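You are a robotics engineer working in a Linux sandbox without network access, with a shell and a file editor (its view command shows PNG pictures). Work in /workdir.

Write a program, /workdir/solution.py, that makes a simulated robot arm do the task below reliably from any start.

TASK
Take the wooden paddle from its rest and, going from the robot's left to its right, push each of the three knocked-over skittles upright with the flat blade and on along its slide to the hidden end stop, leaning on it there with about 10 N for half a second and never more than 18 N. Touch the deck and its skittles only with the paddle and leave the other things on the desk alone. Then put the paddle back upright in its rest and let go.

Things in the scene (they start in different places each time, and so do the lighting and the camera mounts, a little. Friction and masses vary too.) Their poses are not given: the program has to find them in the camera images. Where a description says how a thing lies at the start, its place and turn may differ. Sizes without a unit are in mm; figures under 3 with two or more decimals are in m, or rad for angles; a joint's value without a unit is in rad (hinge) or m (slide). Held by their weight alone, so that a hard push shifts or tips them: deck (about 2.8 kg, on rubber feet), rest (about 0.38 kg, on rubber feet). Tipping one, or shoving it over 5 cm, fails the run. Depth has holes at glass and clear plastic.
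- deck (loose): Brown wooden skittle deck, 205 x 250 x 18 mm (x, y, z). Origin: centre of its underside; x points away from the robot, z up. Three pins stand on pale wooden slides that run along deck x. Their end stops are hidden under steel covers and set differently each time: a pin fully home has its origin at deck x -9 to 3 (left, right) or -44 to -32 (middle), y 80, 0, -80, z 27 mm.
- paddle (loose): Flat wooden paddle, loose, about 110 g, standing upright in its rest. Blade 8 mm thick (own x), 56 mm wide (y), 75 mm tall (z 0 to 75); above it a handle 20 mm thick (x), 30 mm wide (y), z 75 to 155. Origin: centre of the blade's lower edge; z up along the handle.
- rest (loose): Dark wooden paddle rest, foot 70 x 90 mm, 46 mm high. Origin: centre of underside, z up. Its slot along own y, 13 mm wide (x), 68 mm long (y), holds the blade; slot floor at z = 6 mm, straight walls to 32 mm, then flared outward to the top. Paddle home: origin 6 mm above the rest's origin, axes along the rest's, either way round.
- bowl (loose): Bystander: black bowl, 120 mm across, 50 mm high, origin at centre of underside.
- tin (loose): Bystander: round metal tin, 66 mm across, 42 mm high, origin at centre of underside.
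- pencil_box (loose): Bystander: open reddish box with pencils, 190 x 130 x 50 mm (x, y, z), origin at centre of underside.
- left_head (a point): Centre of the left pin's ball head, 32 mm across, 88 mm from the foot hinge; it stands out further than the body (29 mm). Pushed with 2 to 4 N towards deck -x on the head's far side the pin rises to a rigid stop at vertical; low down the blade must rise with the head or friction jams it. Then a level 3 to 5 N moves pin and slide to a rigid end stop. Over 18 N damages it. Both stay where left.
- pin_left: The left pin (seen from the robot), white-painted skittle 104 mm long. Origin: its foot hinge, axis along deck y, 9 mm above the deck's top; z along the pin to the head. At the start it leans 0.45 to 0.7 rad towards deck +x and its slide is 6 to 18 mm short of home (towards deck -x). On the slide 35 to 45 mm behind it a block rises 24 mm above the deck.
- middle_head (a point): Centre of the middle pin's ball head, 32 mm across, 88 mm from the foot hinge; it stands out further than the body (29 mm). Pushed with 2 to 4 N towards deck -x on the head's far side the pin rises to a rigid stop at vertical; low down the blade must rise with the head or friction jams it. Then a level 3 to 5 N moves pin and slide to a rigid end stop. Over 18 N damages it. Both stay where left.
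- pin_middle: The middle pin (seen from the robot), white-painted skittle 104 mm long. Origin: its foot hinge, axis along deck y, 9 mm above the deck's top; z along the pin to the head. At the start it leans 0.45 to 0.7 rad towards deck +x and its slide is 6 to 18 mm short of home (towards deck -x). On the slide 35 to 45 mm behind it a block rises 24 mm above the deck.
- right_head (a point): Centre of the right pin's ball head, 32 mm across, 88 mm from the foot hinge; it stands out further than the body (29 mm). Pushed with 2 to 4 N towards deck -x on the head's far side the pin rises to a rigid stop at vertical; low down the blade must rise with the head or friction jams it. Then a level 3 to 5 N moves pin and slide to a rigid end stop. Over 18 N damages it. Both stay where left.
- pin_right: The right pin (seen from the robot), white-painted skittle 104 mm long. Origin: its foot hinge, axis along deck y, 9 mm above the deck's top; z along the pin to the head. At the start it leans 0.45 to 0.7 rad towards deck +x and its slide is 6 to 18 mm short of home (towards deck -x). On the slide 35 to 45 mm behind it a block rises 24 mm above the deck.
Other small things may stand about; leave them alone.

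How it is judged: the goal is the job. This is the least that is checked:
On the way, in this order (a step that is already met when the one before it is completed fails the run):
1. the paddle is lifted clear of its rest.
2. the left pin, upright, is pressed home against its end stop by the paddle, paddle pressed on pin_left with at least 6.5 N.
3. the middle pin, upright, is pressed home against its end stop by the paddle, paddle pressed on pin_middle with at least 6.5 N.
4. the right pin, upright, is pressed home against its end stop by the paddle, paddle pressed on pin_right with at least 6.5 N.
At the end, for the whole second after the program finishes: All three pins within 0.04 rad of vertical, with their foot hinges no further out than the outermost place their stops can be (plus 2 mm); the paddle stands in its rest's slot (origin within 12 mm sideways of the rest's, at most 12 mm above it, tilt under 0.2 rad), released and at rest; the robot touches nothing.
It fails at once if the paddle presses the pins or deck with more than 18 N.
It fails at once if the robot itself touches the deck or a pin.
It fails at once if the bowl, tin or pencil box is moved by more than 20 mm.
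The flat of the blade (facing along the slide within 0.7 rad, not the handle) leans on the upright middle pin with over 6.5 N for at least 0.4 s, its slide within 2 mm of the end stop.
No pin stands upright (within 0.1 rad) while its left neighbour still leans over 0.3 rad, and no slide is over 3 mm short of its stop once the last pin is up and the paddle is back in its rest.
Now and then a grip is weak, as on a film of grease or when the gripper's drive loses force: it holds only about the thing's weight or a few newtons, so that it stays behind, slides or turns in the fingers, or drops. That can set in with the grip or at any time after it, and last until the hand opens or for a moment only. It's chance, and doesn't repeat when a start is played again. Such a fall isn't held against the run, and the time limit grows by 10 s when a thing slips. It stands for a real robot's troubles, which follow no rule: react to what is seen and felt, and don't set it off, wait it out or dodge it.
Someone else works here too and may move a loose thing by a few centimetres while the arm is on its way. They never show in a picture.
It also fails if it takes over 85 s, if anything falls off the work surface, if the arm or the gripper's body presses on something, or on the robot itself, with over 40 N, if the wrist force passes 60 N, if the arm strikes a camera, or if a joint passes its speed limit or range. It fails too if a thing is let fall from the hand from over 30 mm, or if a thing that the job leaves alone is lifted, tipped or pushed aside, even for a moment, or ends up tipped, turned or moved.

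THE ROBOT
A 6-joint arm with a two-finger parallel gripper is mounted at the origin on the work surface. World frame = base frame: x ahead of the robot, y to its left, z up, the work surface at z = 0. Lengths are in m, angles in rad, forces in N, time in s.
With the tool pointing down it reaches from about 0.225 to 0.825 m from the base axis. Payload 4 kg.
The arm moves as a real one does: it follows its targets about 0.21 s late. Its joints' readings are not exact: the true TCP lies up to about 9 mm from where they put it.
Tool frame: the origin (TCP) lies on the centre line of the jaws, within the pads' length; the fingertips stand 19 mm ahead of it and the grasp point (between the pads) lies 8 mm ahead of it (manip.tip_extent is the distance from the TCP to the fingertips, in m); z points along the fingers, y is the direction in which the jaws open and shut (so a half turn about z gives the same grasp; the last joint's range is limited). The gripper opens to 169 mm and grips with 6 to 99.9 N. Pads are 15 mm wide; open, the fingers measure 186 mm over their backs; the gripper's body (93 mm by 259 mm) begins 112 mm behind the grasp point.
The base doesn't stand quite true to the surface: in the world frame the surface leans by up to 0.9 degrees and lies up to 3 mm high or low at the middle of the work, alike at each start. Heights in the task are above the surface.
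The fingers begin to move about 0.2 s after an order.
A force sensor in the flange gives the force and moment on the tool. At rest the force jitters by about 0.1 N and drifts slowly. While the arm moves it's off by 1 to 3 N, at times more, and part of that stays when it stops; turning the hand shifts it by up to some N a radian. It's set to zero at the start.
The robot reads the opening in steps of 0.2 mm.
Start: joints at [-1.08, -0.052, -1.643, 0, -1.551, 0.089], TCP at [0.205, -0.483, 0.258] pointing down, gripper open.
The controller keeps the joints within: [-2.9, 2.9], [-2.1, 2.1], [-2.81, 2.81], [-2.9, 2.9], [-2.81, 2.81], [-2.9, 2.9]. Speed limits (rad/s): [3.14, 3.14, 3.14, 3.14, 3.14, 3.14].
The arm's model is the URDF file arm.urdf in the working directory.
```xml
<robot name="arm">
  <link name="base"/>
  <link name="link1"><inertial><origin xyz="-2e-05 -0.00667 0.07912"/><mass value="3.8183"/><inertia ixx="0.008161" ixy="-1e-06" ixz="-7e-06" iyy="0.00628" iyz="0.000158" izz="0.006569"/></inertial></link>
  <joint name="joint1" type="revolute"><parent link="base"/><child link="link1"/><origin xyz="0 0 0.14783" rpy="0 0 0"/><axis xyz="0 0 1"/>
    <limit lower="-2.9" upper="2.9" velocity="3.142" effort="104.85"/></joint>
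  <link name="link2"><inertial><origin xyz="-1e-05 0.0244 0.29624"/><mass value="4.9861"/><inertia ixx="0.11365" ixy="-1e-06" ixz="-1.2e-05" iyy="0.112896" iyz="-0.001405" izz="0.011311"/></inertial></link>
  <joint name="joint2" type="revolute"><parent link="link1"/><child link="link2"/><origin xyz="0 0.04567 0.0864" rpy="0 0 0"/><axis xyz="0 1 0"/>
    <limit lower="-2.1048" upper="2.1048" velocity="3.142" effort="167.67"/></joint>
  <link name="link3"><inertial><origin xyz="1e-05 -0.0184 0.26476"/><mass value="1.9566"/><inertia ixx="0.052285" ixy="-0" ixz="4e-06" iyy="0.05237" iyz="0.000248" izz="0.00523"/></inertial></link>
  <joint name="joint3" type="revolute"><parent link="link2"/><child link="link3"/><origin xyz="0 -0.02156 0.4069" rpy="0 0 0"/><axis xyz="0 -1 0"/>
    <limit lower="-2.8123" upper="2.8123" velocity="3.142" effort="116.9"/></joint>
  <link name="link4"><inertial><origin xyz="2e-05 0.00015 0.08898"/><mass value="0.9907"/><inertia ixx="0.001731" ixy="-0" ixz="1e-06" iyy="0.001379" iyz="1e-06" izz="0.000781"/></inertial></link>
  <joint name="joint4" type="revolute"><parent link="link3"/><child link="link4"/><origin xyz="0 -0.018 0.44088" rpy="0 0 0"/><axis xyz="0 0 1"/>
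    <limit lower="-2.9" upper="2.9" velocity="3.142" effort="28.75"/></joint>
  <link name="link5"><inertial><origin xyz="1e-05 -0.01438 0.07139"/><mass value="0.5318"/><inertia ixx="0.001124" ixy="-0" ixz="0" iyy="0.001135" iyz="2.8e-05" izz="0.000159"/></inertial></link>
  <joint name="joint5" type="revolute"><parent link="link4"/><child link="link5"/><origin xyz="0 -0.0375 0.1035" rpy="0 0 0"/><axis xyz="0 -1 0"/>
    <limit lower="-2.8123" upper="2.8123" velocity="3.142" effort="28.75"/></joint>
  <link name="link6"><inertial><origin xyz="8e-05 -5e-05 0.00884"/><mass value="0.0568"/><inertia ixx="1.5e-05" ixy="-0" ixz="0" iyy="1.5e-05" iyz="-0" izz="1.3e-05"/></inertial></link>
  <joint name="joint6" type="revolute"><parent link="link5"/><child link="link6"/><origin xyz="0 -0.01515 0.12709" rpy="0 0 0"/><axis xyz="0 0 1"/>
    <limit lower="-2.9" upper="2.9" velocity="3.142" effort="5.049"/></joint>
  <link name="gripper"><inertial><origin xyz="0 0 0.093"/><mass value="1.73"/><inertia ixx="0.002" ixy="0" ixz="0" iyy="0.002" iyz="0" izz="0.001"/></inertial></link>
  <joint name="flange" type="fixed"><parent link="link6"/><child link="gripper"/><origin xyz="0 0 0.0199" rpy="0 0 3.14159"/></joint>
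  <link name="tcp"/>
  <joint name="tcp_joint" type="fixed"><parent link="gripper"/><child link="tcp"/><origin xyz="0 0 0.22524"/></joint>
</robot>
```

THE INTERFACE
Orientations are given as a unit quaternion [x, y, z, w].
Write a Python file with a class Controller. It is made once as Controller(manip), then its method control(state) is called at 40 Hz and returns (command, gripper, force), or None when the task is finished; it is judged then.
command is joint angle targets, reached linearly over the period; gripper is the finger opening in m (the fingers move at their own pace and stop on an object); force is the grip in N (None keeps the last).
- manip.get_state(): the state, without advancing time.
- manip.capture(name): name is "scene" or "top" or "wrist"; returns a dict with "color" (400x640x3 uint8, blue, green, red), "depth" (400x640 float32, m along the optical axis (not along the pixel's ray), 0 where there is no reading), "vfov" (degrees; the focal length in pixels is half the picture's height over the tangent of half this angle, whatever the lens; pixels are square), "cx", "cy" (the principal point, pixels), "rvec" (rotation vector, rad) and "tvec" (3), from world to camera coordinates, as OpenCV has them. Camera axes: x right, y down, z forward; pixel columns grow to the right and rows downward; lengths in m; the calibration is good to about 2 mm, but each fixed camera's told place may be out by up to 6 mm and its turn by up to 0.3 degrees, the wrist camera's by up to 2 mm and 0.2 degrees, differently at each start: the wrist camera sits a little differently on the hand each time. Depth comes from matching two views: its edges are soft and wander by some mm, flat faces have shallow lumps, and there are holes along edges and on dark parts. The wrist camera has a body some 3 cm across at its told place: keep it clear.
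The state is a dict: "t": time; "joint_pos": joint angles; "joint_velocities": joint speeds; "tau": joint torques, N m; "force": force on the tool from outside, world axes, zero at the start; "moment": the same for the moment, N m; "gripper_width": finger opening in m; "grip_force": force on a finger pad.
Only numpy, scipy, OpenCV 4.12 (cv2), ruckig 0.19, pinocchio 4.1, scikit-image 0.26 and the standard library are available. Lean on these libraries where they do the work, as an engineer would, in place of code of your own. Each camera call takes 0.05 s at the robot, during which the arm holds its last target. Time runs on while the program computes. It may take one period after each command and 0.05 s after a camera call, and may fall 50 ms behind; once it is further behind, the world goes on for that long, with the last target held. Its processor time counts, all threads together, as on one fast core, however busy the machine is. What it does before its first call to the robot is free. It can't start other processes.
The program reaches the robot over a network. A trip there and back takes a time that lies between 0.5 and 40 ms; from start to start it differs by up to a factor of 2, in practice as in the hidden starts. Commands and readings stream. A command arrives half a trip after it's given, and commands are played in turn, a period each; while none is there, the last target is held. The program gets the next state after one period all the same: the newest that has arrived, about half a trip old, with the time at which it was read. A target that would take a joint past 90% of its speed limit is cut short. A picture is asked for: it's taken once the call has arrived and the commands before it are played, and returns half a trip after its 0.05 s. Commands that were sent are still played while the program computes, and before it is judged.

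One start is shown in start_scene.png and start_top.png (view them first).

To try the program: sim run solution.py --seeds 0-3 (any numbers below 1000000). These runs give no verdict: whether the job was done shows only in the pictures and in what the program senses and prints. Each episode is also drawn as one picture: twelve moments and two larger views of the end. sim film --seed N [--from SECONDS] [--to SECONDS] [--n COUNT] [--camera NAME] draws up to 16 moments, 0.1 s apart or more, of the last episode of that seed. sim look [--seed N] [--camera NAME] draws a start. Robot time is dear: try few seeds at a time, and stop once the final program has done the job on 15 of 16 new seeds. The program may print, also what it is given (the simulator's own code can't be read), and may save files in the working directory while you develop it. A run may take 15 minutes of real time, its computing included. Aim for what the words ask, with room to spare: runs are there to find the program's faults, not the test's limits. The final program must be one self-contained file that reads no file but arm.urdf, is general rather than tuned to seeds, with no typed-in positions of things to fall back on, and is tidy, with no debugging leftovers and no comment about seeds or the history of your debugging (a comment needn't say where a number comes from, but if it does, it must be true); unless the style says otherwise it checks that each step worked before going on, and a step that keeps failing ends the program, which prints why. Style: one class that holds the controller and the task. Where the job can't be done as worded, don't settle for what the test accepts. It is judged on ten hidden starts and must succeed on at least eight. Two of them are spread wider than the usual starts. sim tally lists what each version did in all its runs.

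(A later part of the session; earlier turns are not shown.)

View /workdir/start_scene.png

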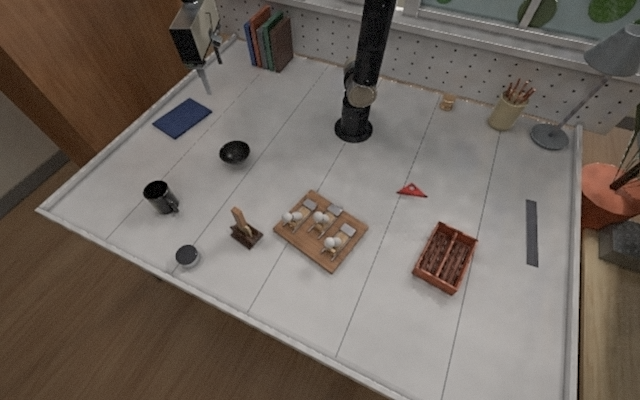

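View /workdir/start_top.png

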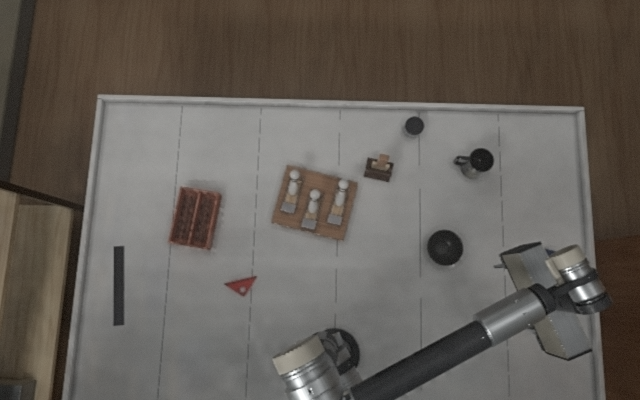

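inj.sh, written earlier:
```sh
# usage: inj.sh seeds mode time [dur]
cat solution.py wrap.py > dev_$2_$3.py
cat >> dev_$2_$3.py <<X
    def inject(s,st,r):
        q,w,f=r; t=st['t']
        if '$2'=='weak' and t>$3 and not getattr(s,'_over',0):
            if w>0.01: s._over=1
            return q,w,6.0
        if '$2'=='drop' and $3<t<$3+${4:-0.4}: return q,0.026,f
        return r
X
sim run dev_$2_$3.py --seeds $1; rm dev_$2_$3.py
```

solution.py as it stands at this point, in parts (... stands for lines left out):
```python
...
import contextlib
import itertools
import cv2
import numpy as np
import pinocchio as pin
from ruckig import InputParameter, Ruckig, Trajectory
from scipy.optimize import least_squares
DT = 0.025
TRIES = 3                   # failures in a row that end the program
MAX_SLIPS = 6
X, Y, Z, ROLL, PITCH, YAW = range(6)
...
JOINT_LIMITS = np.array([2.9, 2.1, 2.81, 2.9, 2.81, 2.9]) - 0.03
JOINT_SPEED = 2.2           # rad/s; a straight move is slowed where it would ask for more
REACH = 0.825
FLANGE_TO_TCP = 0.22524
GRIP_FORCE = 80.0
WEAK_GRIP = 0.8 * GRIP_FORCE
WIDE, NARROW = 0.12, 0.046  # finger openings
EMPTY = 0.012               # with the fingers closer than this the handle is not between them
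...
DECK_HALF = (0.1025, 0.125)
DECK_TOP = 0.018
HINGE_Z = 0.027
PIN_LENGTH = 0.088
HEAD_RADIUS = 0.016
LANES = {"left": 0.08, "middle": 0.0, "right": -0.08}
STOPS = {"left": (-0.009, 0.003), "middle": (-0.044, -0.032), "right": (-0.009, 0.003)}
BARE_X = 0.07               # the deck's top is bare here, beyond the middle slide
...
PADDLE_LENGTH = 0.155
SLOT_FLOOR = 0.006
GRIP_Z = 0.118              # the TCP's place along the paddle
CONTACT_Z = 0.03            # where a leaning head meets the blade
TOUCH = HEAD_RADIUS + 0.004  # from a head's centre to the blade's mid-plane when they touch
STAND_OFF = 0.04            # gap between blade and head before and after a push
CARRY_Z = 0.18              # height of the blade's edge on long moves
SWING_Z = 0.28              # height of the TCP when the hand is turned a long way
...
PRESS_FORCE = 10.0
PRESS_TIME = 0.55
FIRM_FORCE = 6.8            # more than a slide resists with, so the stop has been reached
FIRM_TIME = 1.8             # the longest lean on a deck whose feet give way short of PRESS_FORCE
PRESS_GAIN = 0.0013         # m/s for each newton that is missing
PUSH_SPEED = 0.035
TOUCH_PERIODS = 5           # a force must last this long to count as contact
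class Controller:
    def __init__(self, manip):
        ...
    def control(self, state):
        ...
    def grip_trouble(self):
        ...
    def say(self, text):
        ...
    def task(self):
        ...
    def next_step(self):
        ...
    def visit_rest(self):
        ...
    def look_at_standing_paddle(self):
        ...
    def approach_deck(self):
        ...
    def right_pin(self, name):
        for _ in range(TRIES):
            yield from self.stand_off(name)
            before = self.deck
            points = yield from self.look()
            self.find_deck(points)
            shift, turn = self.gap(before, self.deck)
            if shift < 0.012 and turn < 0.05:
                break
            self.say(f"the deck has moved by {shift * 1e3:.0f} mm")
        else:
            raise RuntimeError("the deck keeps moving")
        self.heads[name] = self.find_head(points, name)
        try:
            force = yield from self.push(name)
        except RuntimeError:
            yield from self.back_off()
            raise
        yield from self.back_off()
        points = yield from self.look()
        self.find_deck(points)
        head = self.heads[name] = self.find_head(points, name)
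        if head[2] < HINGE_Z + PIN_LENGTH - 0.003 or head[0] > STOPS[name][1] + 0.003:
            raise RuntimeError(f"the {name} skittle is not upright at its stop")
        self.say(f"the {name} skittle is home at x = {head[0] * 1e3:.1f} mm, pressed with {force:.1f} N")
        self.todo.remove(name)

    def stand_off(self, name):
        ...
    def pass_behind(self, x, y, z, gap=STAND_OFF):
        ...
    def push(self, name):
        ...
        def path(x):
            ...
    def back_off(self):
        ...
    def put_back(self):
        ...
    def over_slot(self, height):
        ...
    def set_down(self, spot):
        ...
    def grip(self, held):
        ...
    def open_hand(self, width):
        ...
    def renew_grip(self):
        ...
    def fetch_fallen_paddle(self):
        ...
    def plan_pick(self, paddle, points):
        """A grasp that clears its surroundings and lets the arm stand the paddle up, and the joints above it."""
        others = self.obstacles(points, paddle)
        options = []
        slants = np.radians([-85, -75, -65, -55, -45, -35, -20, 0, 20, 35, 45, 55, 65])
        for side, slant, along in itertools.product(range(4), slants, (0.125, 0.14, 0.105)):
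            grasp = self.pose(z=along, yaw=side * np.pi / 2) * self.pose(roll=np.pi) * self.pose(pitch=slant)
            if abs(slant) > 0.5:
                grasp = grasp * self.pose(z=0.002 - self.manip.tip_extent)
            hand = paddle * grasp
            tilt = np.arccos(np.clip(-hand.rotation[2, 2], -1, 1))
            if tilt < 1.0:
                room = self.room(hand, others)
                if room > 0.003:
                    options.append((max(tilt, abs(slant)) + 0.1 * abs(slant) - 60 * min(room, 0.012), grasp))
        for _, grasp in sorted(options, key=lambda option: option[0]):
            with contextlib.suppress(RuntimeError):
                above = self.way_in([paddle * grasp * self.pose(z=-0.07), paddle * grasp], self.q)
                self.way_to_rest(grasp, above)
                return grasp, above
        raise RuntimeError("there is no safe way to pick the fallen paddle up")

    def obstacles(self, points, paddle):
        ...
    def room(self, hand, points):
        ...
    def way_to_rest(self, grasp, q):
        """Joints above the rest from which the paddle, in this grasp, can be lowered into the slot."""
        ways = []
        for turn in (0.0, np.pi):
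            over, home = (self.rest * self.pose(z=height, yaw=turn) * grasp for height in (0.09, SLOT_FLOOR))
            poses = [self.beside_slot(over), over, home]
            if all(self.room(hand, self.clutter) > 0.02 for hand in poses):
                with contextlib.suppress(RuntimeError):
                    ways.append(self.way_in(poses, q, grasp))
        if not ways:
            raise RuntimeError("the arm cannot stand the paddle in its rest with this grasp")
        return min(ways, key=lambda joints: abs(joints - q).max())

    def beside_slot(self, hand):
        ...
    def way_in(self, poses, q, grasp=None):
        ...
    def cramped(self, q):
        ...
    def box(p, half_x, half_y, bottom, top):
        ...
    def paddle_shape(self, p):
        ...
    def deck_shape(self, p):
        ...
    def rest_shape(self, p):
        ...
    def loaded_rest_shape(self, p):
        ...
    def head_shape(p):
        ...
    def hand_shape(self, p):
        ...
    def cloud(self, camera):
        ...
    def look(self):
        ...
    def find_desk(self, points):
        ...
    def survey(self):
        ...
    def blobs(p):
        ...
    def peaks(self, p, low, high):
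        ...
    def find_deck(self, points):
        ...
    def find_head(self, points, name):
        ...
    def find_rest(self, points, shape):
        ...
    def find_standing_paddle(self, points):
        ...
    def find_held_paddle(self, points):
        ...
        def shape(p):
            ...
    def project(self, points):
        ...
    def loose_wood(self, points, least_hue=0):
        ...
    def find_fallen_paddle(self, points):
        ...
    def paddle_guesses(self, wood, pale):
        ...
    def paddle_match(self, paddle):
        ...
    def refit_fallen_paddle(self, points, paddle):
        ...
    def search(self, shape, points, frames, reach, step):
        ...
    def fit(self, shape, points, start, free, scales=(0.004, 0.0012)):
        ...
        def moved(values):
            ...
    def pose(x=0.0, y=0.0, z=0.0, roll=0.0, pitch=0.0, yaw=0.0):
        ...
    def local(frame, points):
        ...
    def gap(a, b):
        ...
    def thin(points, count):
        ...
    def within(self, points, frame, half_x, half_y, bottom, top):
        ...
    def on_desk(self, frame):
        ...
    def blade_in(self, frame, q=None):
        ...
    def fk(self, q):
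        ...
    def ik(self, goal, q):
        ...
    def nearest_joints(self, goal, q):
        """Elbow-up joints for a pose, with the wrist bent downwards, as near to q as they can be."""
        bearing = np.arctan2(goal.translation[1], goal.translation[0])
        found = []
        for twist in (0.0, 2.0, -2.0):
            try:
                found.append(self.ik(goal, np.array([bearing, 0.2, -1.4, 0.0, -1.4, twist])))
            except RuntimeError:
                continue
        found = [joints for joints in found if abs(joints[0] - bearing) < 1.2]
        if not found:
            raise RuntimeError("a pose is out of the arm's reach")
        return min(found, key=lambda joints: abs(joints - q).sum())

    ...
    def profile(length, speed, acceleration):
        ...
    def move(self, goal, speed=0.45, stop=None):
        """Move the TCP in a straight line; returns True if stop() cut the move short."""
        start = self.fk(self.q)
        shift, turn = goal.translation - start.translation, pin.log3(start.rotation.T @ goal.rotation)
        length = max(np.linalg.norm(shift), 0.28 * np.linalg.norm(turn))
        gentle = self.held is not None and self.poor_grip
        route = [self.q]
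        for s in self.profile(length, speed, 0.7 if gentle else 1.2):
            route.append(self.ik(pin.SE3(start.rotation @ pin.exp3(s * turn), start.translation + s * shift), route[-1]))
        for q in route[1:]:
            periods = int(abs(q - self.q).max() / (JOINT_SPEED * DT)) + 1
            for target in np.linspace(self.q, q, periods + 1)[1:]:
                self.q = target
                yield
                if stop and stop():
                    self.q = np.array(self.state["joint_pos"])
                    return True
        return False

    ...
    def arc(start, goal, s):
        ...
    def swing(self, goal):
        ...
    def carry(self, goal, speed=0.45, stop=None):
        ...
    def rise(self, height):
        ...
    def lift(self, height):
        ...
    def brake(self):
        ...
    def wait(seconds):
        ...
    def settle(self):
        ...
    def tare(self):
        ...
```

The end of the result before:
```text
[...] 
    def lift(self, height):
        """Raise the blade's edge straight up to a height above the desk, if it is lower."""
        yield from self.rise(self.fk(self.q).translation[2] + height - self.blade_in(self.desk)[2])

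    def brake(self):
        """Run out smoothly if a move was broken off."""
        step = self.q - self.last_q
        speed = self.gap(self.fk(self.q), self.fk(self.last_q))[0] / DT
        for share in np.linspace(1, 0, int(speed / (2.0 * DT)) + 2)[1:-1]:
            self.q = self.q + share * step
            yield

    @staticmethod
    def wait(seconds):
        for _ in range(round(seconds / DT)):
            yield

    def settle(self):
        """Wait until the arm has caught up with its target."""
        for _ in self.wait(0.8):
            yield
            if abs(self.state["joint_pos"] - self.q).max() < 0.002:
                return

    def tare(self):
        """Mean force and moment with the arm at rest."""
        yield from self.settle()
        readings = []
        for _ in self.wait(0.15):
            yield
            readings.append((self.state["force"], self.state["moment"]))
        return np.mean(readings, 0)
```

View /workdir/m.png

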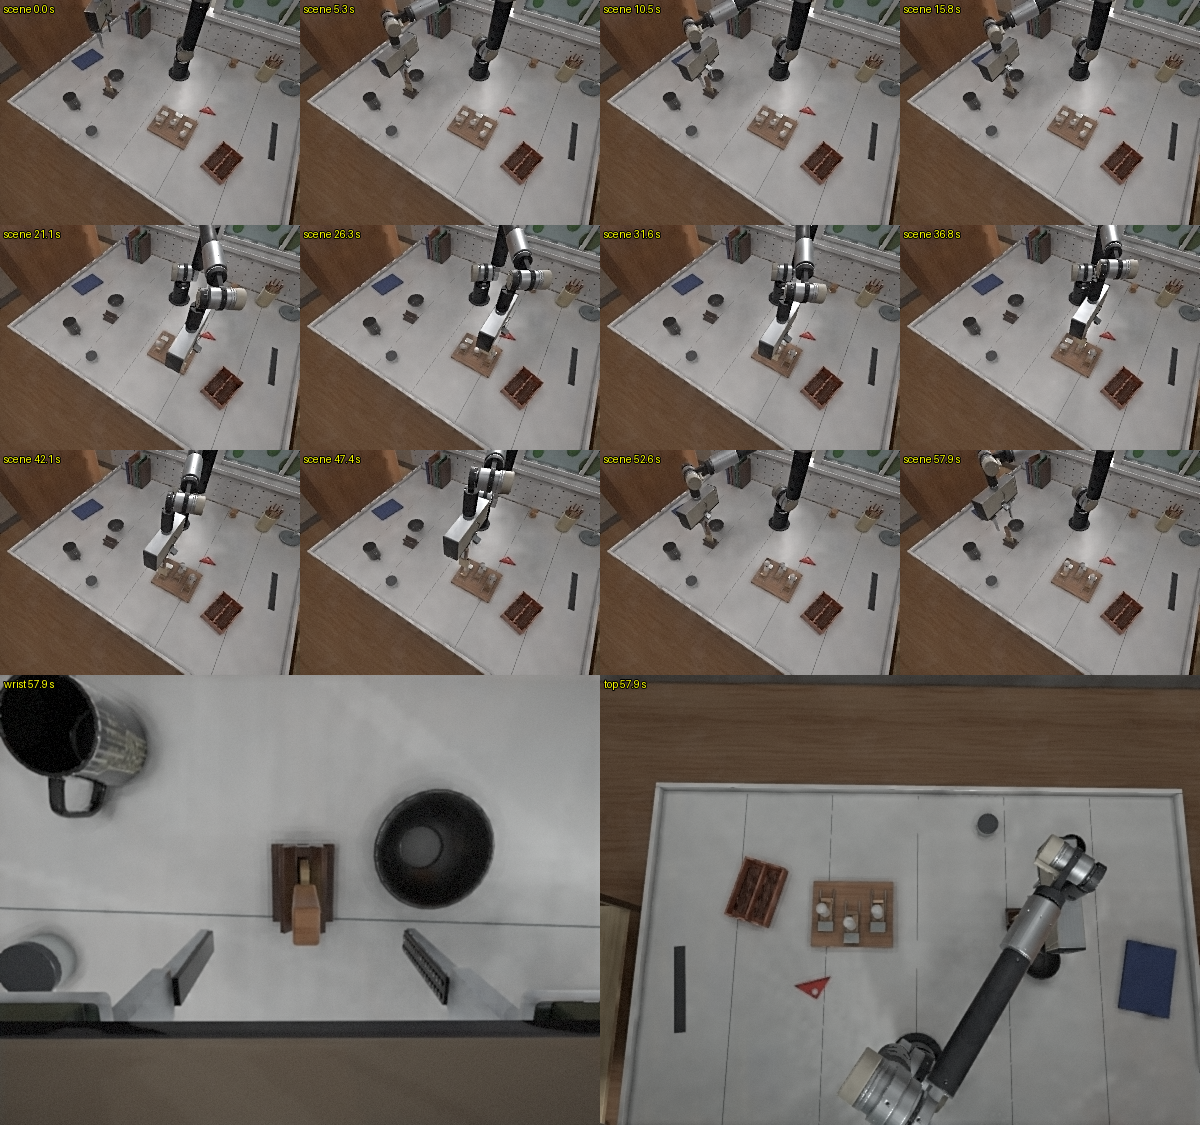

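```bash
cd /workdir; python - <<'E'
s=open('solution.py').read()
def rep(a,b):
    global s
    assert a in s,a
    s=s.replace(a,b)
rep('''        self.say(f"the {name} skittle is home''','''        if abs(head[1] - self.blade_in(self.deck)[1]) > 0.018:
            raise RuntimeError(f"the {name} skittle was pressed with the blade's edge")
        self.say(f"the {name} skittle is home''')
rep('''            route.append(self.ik(pin.SE3(start.rotation @ pin.exp3(s * turn), start.translation + s * shift), route[-1]))
''','''            hand = pin.SE3(start.rotation @ pin.exp3(s * turn), start.translation + s * shift)
            route.append(self.ik(hand, route[-1]))
''')
rep('''            try:
                found.append(self.ik(goal, np.array([bearing, 0.2, -1.4, 0.0, -1.4, twist])))
            except RuntimeError:
                continue
''','''            with contextlib.suppress(RuntimeError):
                found.append(self.ik(goal, np.array([bearing, 0.2, -1.4, 0.0, -1.4, twist])))
''')
open('solution.py','w').write(s)
E
(sh inj.sh 105 weak 99; sh inj.sh 13 weak 22; sh inj.sh 16 drop 31 0.12; sh inj.sh 7 drop 7.6 0.5) | grep -v drawn
```

```text
seed 105: ran (55.39 s, 0.08 s of it while the program computed)
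  peaks (forces smoothed over 0.04 s; joint_speed as a share of its limit): {'wrist_N': 10.79, 'joint_speed': 0.45}; upsets: ['deck was moved 29 mm at 13.3 s']
  printed:
    log data/r437341932.pkl
    deck [434.775 175.262   1.295   0.017   0.002   0.008] rest [ 429.881 -314.181   -7.023    0.017    0.004   -0.103]
      4.5 s  the grip is only 3 N; gripping again
      6.9 s  the paddle is lifted from its rest
     19.6 s  failed: the left skittle was pressed with the blade's edge
     26.4 s  the left skittle is home at x = -0.4 mm, pressed with 9.7 N
     35.6 s  the middle skittle is home at x = -40.3 mm, pressed with 9.7 N
     44.2 s  the right skittle is home at x = -3.3 mm, pressed with 9.5 N
     53.4 s  the paddle is put in its rest
     54.0 s     standing [ -1.241  -0.345 160.377]
     54.0 s  done: all three skittles are home and the paddle stands in its rest
1 run
seed 13: ran (66.36 s, 0.07 s of it while the program computed)
  peaks (forces smoothed over 0.04 s; joint_speed as a share of its limit): {'wrist_N': 9.89, 'joint_speed': 0.49}; upsets: ['deck was moved 32 mm at 10.0 s']
  printed:
    log data/r494833051.pkl
    deck [568.831 121.904   9.347   0.013   0.001  -0.133] rest [ 417.864 -308.74     3.459    0.013    0.004   -0.403]
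      5.6 s  the paddle is lifted from its rest
     10.6 s  the deck has moved by 31 mm
     18.2 s  the left skittle is home at x = 0.0 mm, pressed with 9.7 N
     22.0 s  slip: the grip has fallen to 6 N
     31.8 s  the paddle is put in its rest
     35.8 s  the paddle is lifted from its rest
     46.6 s  the middle skittle is home at x = -39.0 mm, pressed with 9.7 N
     56.3 s  the right skittle is home at x = -5.3 mm, pressed with 9.7 N
     64.5 s  the paddle is put in its rest
     64.9 s     standing [  0.909  -2.024 160.715]
     64.9 s  done: all three skittles are home and the paddle stands in its rest
1 run
seed 16: ran (77.03 s, 0.34 s of it while the program computed)
  peaks (forces smoothed over 0.04 s; joint_speed as a share of its limit): {'wrist_N': 9.9, 'joint_speed': 0.5}; upsets: ['deck was moved 20 mm at 9.6 s']
  printed:
    log data/r561077895.pkl
    deck [539.439 119.581   1.529   0.01    0.003  -0.089] rest [ 614.412 -164.833   -1.663    0.011    0.       0.228]
      5.4 s  the paddle is lifted from its rest
     10.2 s  the deck has moved by 20 mm
     18.4 s  the left skittle is home at x = 1.9 mm, pressed with 9.7 N
     27.5 s  the middle skittle is home at x = -41.8 mm, pressed with 9.8 N
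     31.2 s  slip: the grip has fallen to 0 N
     31.5 s  slip: the paddle has left the fingers
     32.8 s     standing None
     32.8 s     fallen [650.569  31.806  27.045   0.029  -0.197  -0.21 ]
     35.5 s     refit [-1.935  0.842  0.894  0.     0.     0.   ]
     39.9 s  the fallen paddle is picked up
     40.1 s     held [-0.     2.317 -6.977  0.     0.023 -1.571] n=152048
     49.4 s  the paddle is put in its rest
     55.1 s  the paddle is lifted from its rest
     67.3 s  the right skittle is home at x = -5.4 mm, pressed with 9.7 N
     75.3 s  the paddle is put in its rest
     75.6 s     standing [  0.489  -1.237 160.805]
     75.6 s  done: all three skittles are home and the paddle stands in its rest
1 run
seed 7: ran (75.64 s, 0.38 s of it while the program computed)
  peaks (forces smoothed over 0.04 s; joint_speed as a share of its limit): {'wrist_N': 9.93, 'joint_speed': 0.51}
  printed:
    log data/r643598370.pkl
    deck [511.657 222.077   2.44    0.012   0.002  -0.156] rest [ 395.451 -269.28    -3.705    0.012   -0.003    0.273]
      5.2 s  the paddle is lifted from its rest
      7.8 s  slip: the grip has fallen to 0 N
      8.3 s  failed: the paddle is not to be seen in the hand
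      8.4 s  slip: the paddle has left the fingers
      9.4 s     standing None
      9.4 s     fallen [541.586 363.887  23.591  -0.334  -1.545  -1.537]
     12.3 s     refit [-3.328  0.235  0.056  0.     0.     0.   ]
     16.7 s  the fallen paddle is picked up
     16.9 s     held [   0.    -104.302   72.532    0.      -1.307   -1.571] n=176904
     27.9 s  the paddle is put in its rest
     34.0 s  the paddle is lifted from its rest
     46.8 s  the left skittle is home at x = -3.7 mm, pressed with 9.6 N
     55.7 s  the middle skittle is home at x = -34.3 mm, pressed with 9.7 N
     64.5 s  the right skittle is home at x = 2.9 mm, pressed with 9.7 N
     73.8 s  the paddle is put in its rest
     74.2 s     standing [  0.984  -2.272 160.623]
     74.2 s  done: all three skittles are home and the paddle stands in its rest
1 run
```

```bash
cd /workdir; awk 'length>120' solution.py; sim run solution.py --seeds 2000-2007 > f1; grep -v "drawn\|printed\|lifted" f1
```

```text
seed 2000: ran (45.29 s)
  peaks (forces smoothed over 0.04 s; joint_speed as a share of its limit): {'wrist_N': 9.98, 'joint_speed': 0.49}; upsets: ['deck was moved 18 mm at 1.8 s']
     17.5 s  the left skittle is home at x = -5.0 mm, pressed with 9.7 N
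     26.7 s  the middle skittle is home at x = -35.6 mm, pressed with 9.7 N
     35.8 s  the right skittle is home at x = -1.6 mm, pressed with 9.7 N
     43.6 s  the paddle is put in its rest
     43.9 s  done: all three skittles are home and the paddle stands in its rest
seed 2001: ran (55.95 s)
  peaks (forces smoothed over 0.04 s; joint_speed as a share of its limit): {'wrist_N': 9.89, 'joint_speed': 0.42}
      5.2 s  slip: the grip has fallen to 45 N
     11.6 s  the paddle is put in its rest
     27.7 s  the left skittle is home at x = 0.7 mm, pressed with 9.7 N
     35.5 s  the middle skittle is home at x = -31.0 mm, pressed with 9.6 N
     45.0 s  the right skittle is home at x = -7.9 mm, pressed with 9.7 N
     53.9 s  the paddle is put in its rest
     54.6 s  done: all three skittles are home and the paddle stands in its rest
seed 2002: ran (46.78 s)
  peaks (forces smoothed over 0.04 s; joint_speed as a share of its limit): {'wrist_N': 10.02, 'joint_speed': 0.49}
     17.8 s  the left skittle is home at x = -5.6 mm, pressed with 9.7 N
     27.2 s  the middle skittle is home at x = -37.3 mm, pressed with 9.7 N
     36.0 s  the right skittle is home at x = 0.9 mm, pressed with 9.6 N
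     44.9 s  the paddle is put in its rest
     45.4 s  done: all three skittles are home and the paddle stands in its rest
seed 2003: ran (46.68 s, 0.05 s of it while the program computed)
  peaks (forces smoothed over 0.04 s; joint_speed as a share of its limit): {'wrist_N': 9.97, 'joint_speed': 0.48}
     18.4 s  the left skittle is home at x = 3.1 mm, pressed with 9.6 N
     26.9 s  the middle skittle is home at x = -32.4 mm, pressed with 9.6 N
     36.3 s  the right skittle is home at x = 1.1 mm, pressed with 9.7 N
     44.9 s  the paddle is put in its rest
     45.3 s  done: all three skittles are home and the paddle stands in its rest
seed 2004: ran (46.82 s)
  peaks (forces smoothed over 0.04 s; joint_speed as a share of its limit): {'wrist_N': 9.98, 'joint_speed': 0.43}; upsets: ['deck was moved 35 mm at 7.7 s']
     18.5 s  the left skittle is home at x = -3.6 mm, pressed with 9.6 N
     27.4 s  the middle skittle is home at x = -44.0 mm, pressed with 9.4 N
     36.2 s  the right skittle is home at x = -3.6 mm, pressed with 9.6 N
     44.7 s  the paddle is put in its rest
     45.5 s  done: all three skittles are home and the paddle stands in its rest
seed 2005: ran (49.02 s)
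  peaks (forces smoothed over 0.04 s; joint_speed as a share of its limit): {'wrist_N': 9.95, 'joint_speed': 0.4}; upsets: ['deck was moved 27 mm at 12.0 s']
     12.9 s  failed: the left head is not where it was seen
     13.3 s  the deck has moved by 27 mm
     21.8 s  the left skittle is home at x = -6.4 mm, pressed with 9.4 N
     30.4 s  the middle skittle is home at x = -40.2 mm, pressed with 9.4 N
     38.6 s  the right skittle is home at x = 1.3 mm, pressed with 9.7 N
     47.0 s  the paddle is put in its rest
     47.7 s  done: all three skittles are home and the paddle stands in its rest
seed 2006: ran (47.32 s)
  peaks (forces smoothed over 0.04 s; joint_speed as a share of its limit): {'wrist_N': 10.0, 'joint_speed': 0.49}; upsets: ['deck was moved 24 mm at 9.9 s']
     10.5 s  the deck has moved by 23 mm
     18.9 s  the left skittle is home at x = -6.3 mm, pressed with 9.6 N
     28.4 s  the middle skittle is home at x = -38.4 mm, pressed with 9.6 N
     37.3 s  the right skittle is home at x = -4.9 mm, pressed with 9.7 N
     45.5 s  the paddle is put in its rest
     46.0 s  done: all three skittles are home and the paddle stands in its rest
seed 2007: ran (45.75 s)
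  peaks (forces smoothed over 0.04 s; joint_speed as a share of its limit): {'wrist_N': 9.82, 'joint_speed': 0.5}; upsets: ['deck was moved 34 mm at 10.0 s']
     10.5 s  the deck has moved by 31 mm
     18.8 s  the left skittle is home at x = -3.1 mm, pressed with 9.7 N
     27.0 s  the middle skittle is home at x = -32.8 mm, pressed with 9.5 N
     35.9 s  the right skittle is home at x = -4.7 mm, pressed with 9.7 N
     44.0 s  the paddle is put in its rest
     44.4 s  done: all three skittles are home and the paddle stands in its rest
8 run
```

```bash
cd /workdir; sim run solution.py --seeds 2008-2015 > f2; grep -v "drawn\|printed\|lifted" f2; python -c "
import cv2,numpy as np,glob
t=[]
for s in range(2000,2016):
    im=cv2.imread(glob.glob(f'pics/film_*_{s}.png')[0]); t.append(np.hstack([cv2.resize(im[800:1000,220:400],(180,200)),cv2.resize(im[800:1000,760:1030],(270,200))]))
cv2.imwrite('m.png',np.vstack([np.hstack(t[i:i+4]) for i in range(0,16,4)]))"; sim tally | tail -8
```

View /workdir/m.png

```text
seed 2008: ran (45.58 s, 0.06 s of it while the program computed)
  peaks (forces smoothed over 0.04 s; joint_speed as a share of its limit): {'wrist_N': 9.87, 'joint_speed': 0.52}
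     18.2 s  the left skittle is home at x = -9.8 mm, pressed with 9.6 N
     27.0 s  the middle skittle is home at x = -38.5 mm, pressed with 9.7 N
     35.9 s  the right skittle is home at x = 1.8 mm, pressed with 9.6 N
     43.9 s  the paddle is put in its rest
     44.2 s  done: all three skittles are home and the paddle stands in its rest
seed 2009: ran (45.02 s)
  peaks (forces smoothed over 0.04 s; joint_speed as a share of its limit): {'wrist_N': 9.8, 'joint_speed': 0.49}; upsets: ['deck was moved 31 mm at 10.1 s']
     10.7 s  the deck has moved by 30 mm
     19.1 s  the left skittle is home at x = -9.2 mm, pressed with 9.7 N
     26.8 s  the middle skittle is home at x = -35.3 mm, pressed with 9.4 N
     35.2 s  the right skittle is home at x = 1.1 mm, pressed with 9.6 N
     43.2 s  the paddle is put in its rest
     43.7 s  done: all three skittles are home and the paddle stands in its rest
seed 2010: ran (61.03 s, 0.05 s of it while the program computed)
  peaks (forces smoothed over 0.04 s; joint_speed as a share of its limit): {'wrist_N': 9.97, 'joint_speed': 0.4}
      8.1 s  slip: the grip has fallen to 60 N
     17.6 s  the paddle is put in its rest
     33.5 s  the left skittle is home at x = 2.4 mm, pressed with 9.6 N
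     42.0 s  the middle skittle is home at x = -35.8 mm, pressed with 9.6 N
     50.9 s  the right skittle is home at x = 2.6 mm, pressed with 9.7 N
     59.3 s  the paddle is put in its rest
     59.7 s  done: all three skittles are home and the paddle stands in its rest
seed 2011: ran (48.81 s, 0.06 s of it while the program computed)
  peaks (forces smoothed over 0.04 s; joint_speed as a share of its limit): {'wrist_N': 9.85, 'joint_speed': 0.5}; upsets: ['deck was moved 30 mm at 11.6 s']
     12.4 s  failed: the left head is not where it was seen
     12.8 s  the deck has moved by 27 mm
     21.7 s  the left skittle is home at x = -1.4 mm, pressed with 9.6 N
     30.0 s  the middle skittle is home at x = -39.4 mm, pressed with 9.5 N
     38.8 s  the right skittle is home at x = -9.2 mm, pressed with 9.4 N
     46.9 s  the paddle is put in its rest
     47.5 s  done: all three skittles are home and the paddle stands in its rest
seed 2012: ran (45.56 s, 0.05 s of it while the program computed)
  peaks (forces smoothed over 0.04 s; joint_speed as a share of its limit): {'wrist_N': 9.84, 'joint_speed': 0.48}
     17.8 s  the left skittle is home at x = 2.3 mm, pressed with 9.7 N
     26.3 s  the middle skittle is home at x = -41.1 mm, pressed with 9.7 N
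     35.6 s  the right skittle is home at x = -4.4 mm, pressed with 9.4 N
     43.8 s  the paddle is put in its rest
     44.2 s  done: all three skittles are home and the paddle stands in its rest
seed 2013: ran (46.56 s, 0.05 s of it while the program computed)
  peaks (forces smoothed over 0.04 s; joint_speed as a share of its limit): {'wrist_N': 9.87, 'joint_speed': 0.33}; upsets: ['deck was moved 24 mm at 9.8 s']
     10.4 s  the deck has moved by 23 mm
     18.3 s  the left skittle is home at x = 1.4 mm, pressed with 9.4 N
     26.9 s  the middle skittle is home at x = -41.1 mm, pressed with 9.5 N
     35.8 s  the right skittle is home at x = -2.9 mm, pressed with 9.7 N
     44.8 s  the paddle is put in its rest
     45.2 s  done: all three skittles are home and the paddle stands in its rest
seed 2014: ran (47.89 s)
  peaks (forces smoothed over 0.04 s; joint_speed as a share of its limit): {'wrist_N': 9.88, 'joint_speed': 0.46}; upsets: ['deck was moved 28 mm at 9.5 s']
     10.1 s  the deck has moved by 26 mm
     18.7 s  the left skittle is home at x = -4.6 mm, pressed with 9.6 N
     27.7 s  the middle skittle is home at x = -40.7 mm, pressed with 9.4 N
     37.3 s  the right skittle is home at x = -7.7 mm, pressed with 9.6 N
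     46.1 s  the paddle is put in its rest
     46.5 s  done: all three skittles are home and the paddle stands in its rest
seed 2015: ran (48.66 s)
  peaks (forces smoothed over 0.04 s; joint_speed as a share of its limit): {'wrist_N': 9.9, 'joint_speed': 0.41}; upsets: ['deck was moved 31 mm at 10.1 s']
     10.6 s  the deck has moved by 32 mm
     19.7 s  the left skittle is home at x = -4.6 mm, pressed with 9.6 N
     29.1 s  the middle skittle is home at x = -42.0 mm, pressed with 9.7 N
     38.2 s  the right skittle is home at x = -2.6 mm, pressed with 9.6 N
     47.0 s  the paddle is put in its rest
     47.3 s  done: all three skittles are home and the paddle stands in its rest
8 run
version 19, dev_drop_12.5.py: 1 runs, on seeds 8; peak wrist force 9 N, highest fall 13 mm, largest shift of a thing to be left alone 0 mm
version 20, dev_drop_7.6.py: 1 runs, on seeds 11; peak wrist force 10 N, highest fall 117 mm, largest shift of a thing to be left alone 0 mm
version 21, solution.py: 8 runs, on seeds 100-107; peak wrist force 11 N, highest fall 0 mm, largest shift of a thing to be left alone 0 mm
version 22, dev_weak_99.py: 1 runs, on seeds 105; peak wrist force 11 N, highest fall 0 mm, largest shift of a thing to be left alone 0 mm
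version 23, dev_weak_22.py: 1 runs, on seeds 13; peak wrist force 10 N, highest fall 0 mm, largest shift of a thing to be left alone 0 mm
version 24, dev_drop_31.py: 1 runs, on seeds 16; peak wrist force 10 N, highest fall 16 mm, largest shift of a thing to be left alone 0 mm
version 25, dev_drop_7.6.py: 1 runs, on seeds 7; peak wrist force 10 N, highest fall 117 mm, largest shift of a thing to be left alone 0 mm
version 26, solution.py as it stands: 16 runs, on seeds 2000-2015; peak wrist force 10 N, highest fall 0 mm, largest shift of a thing to be left alone 0 mm
```

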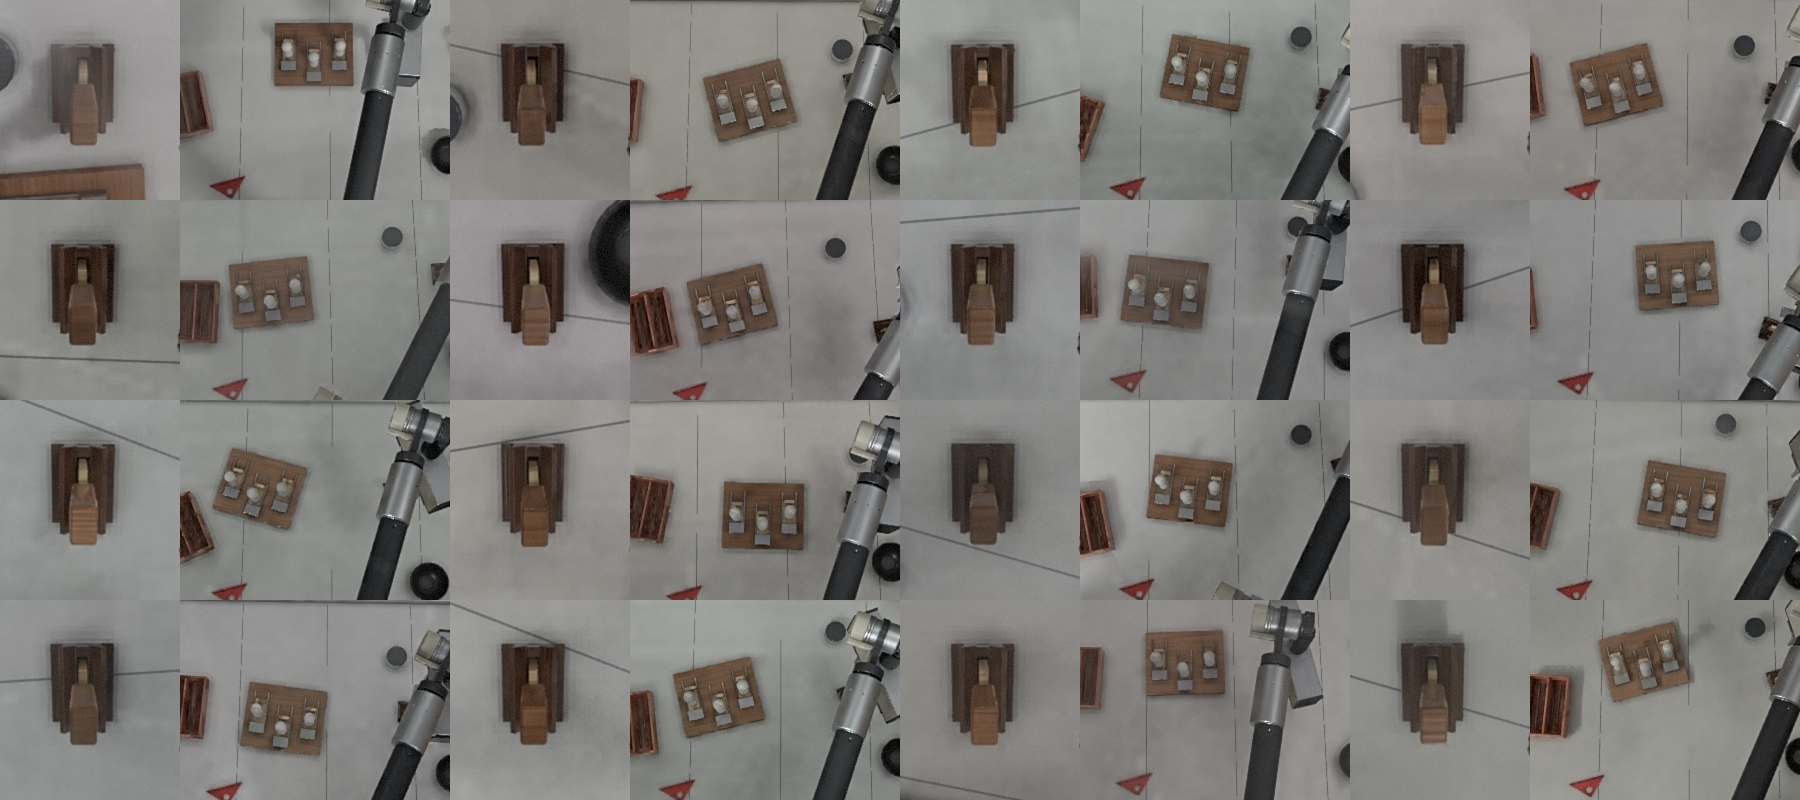

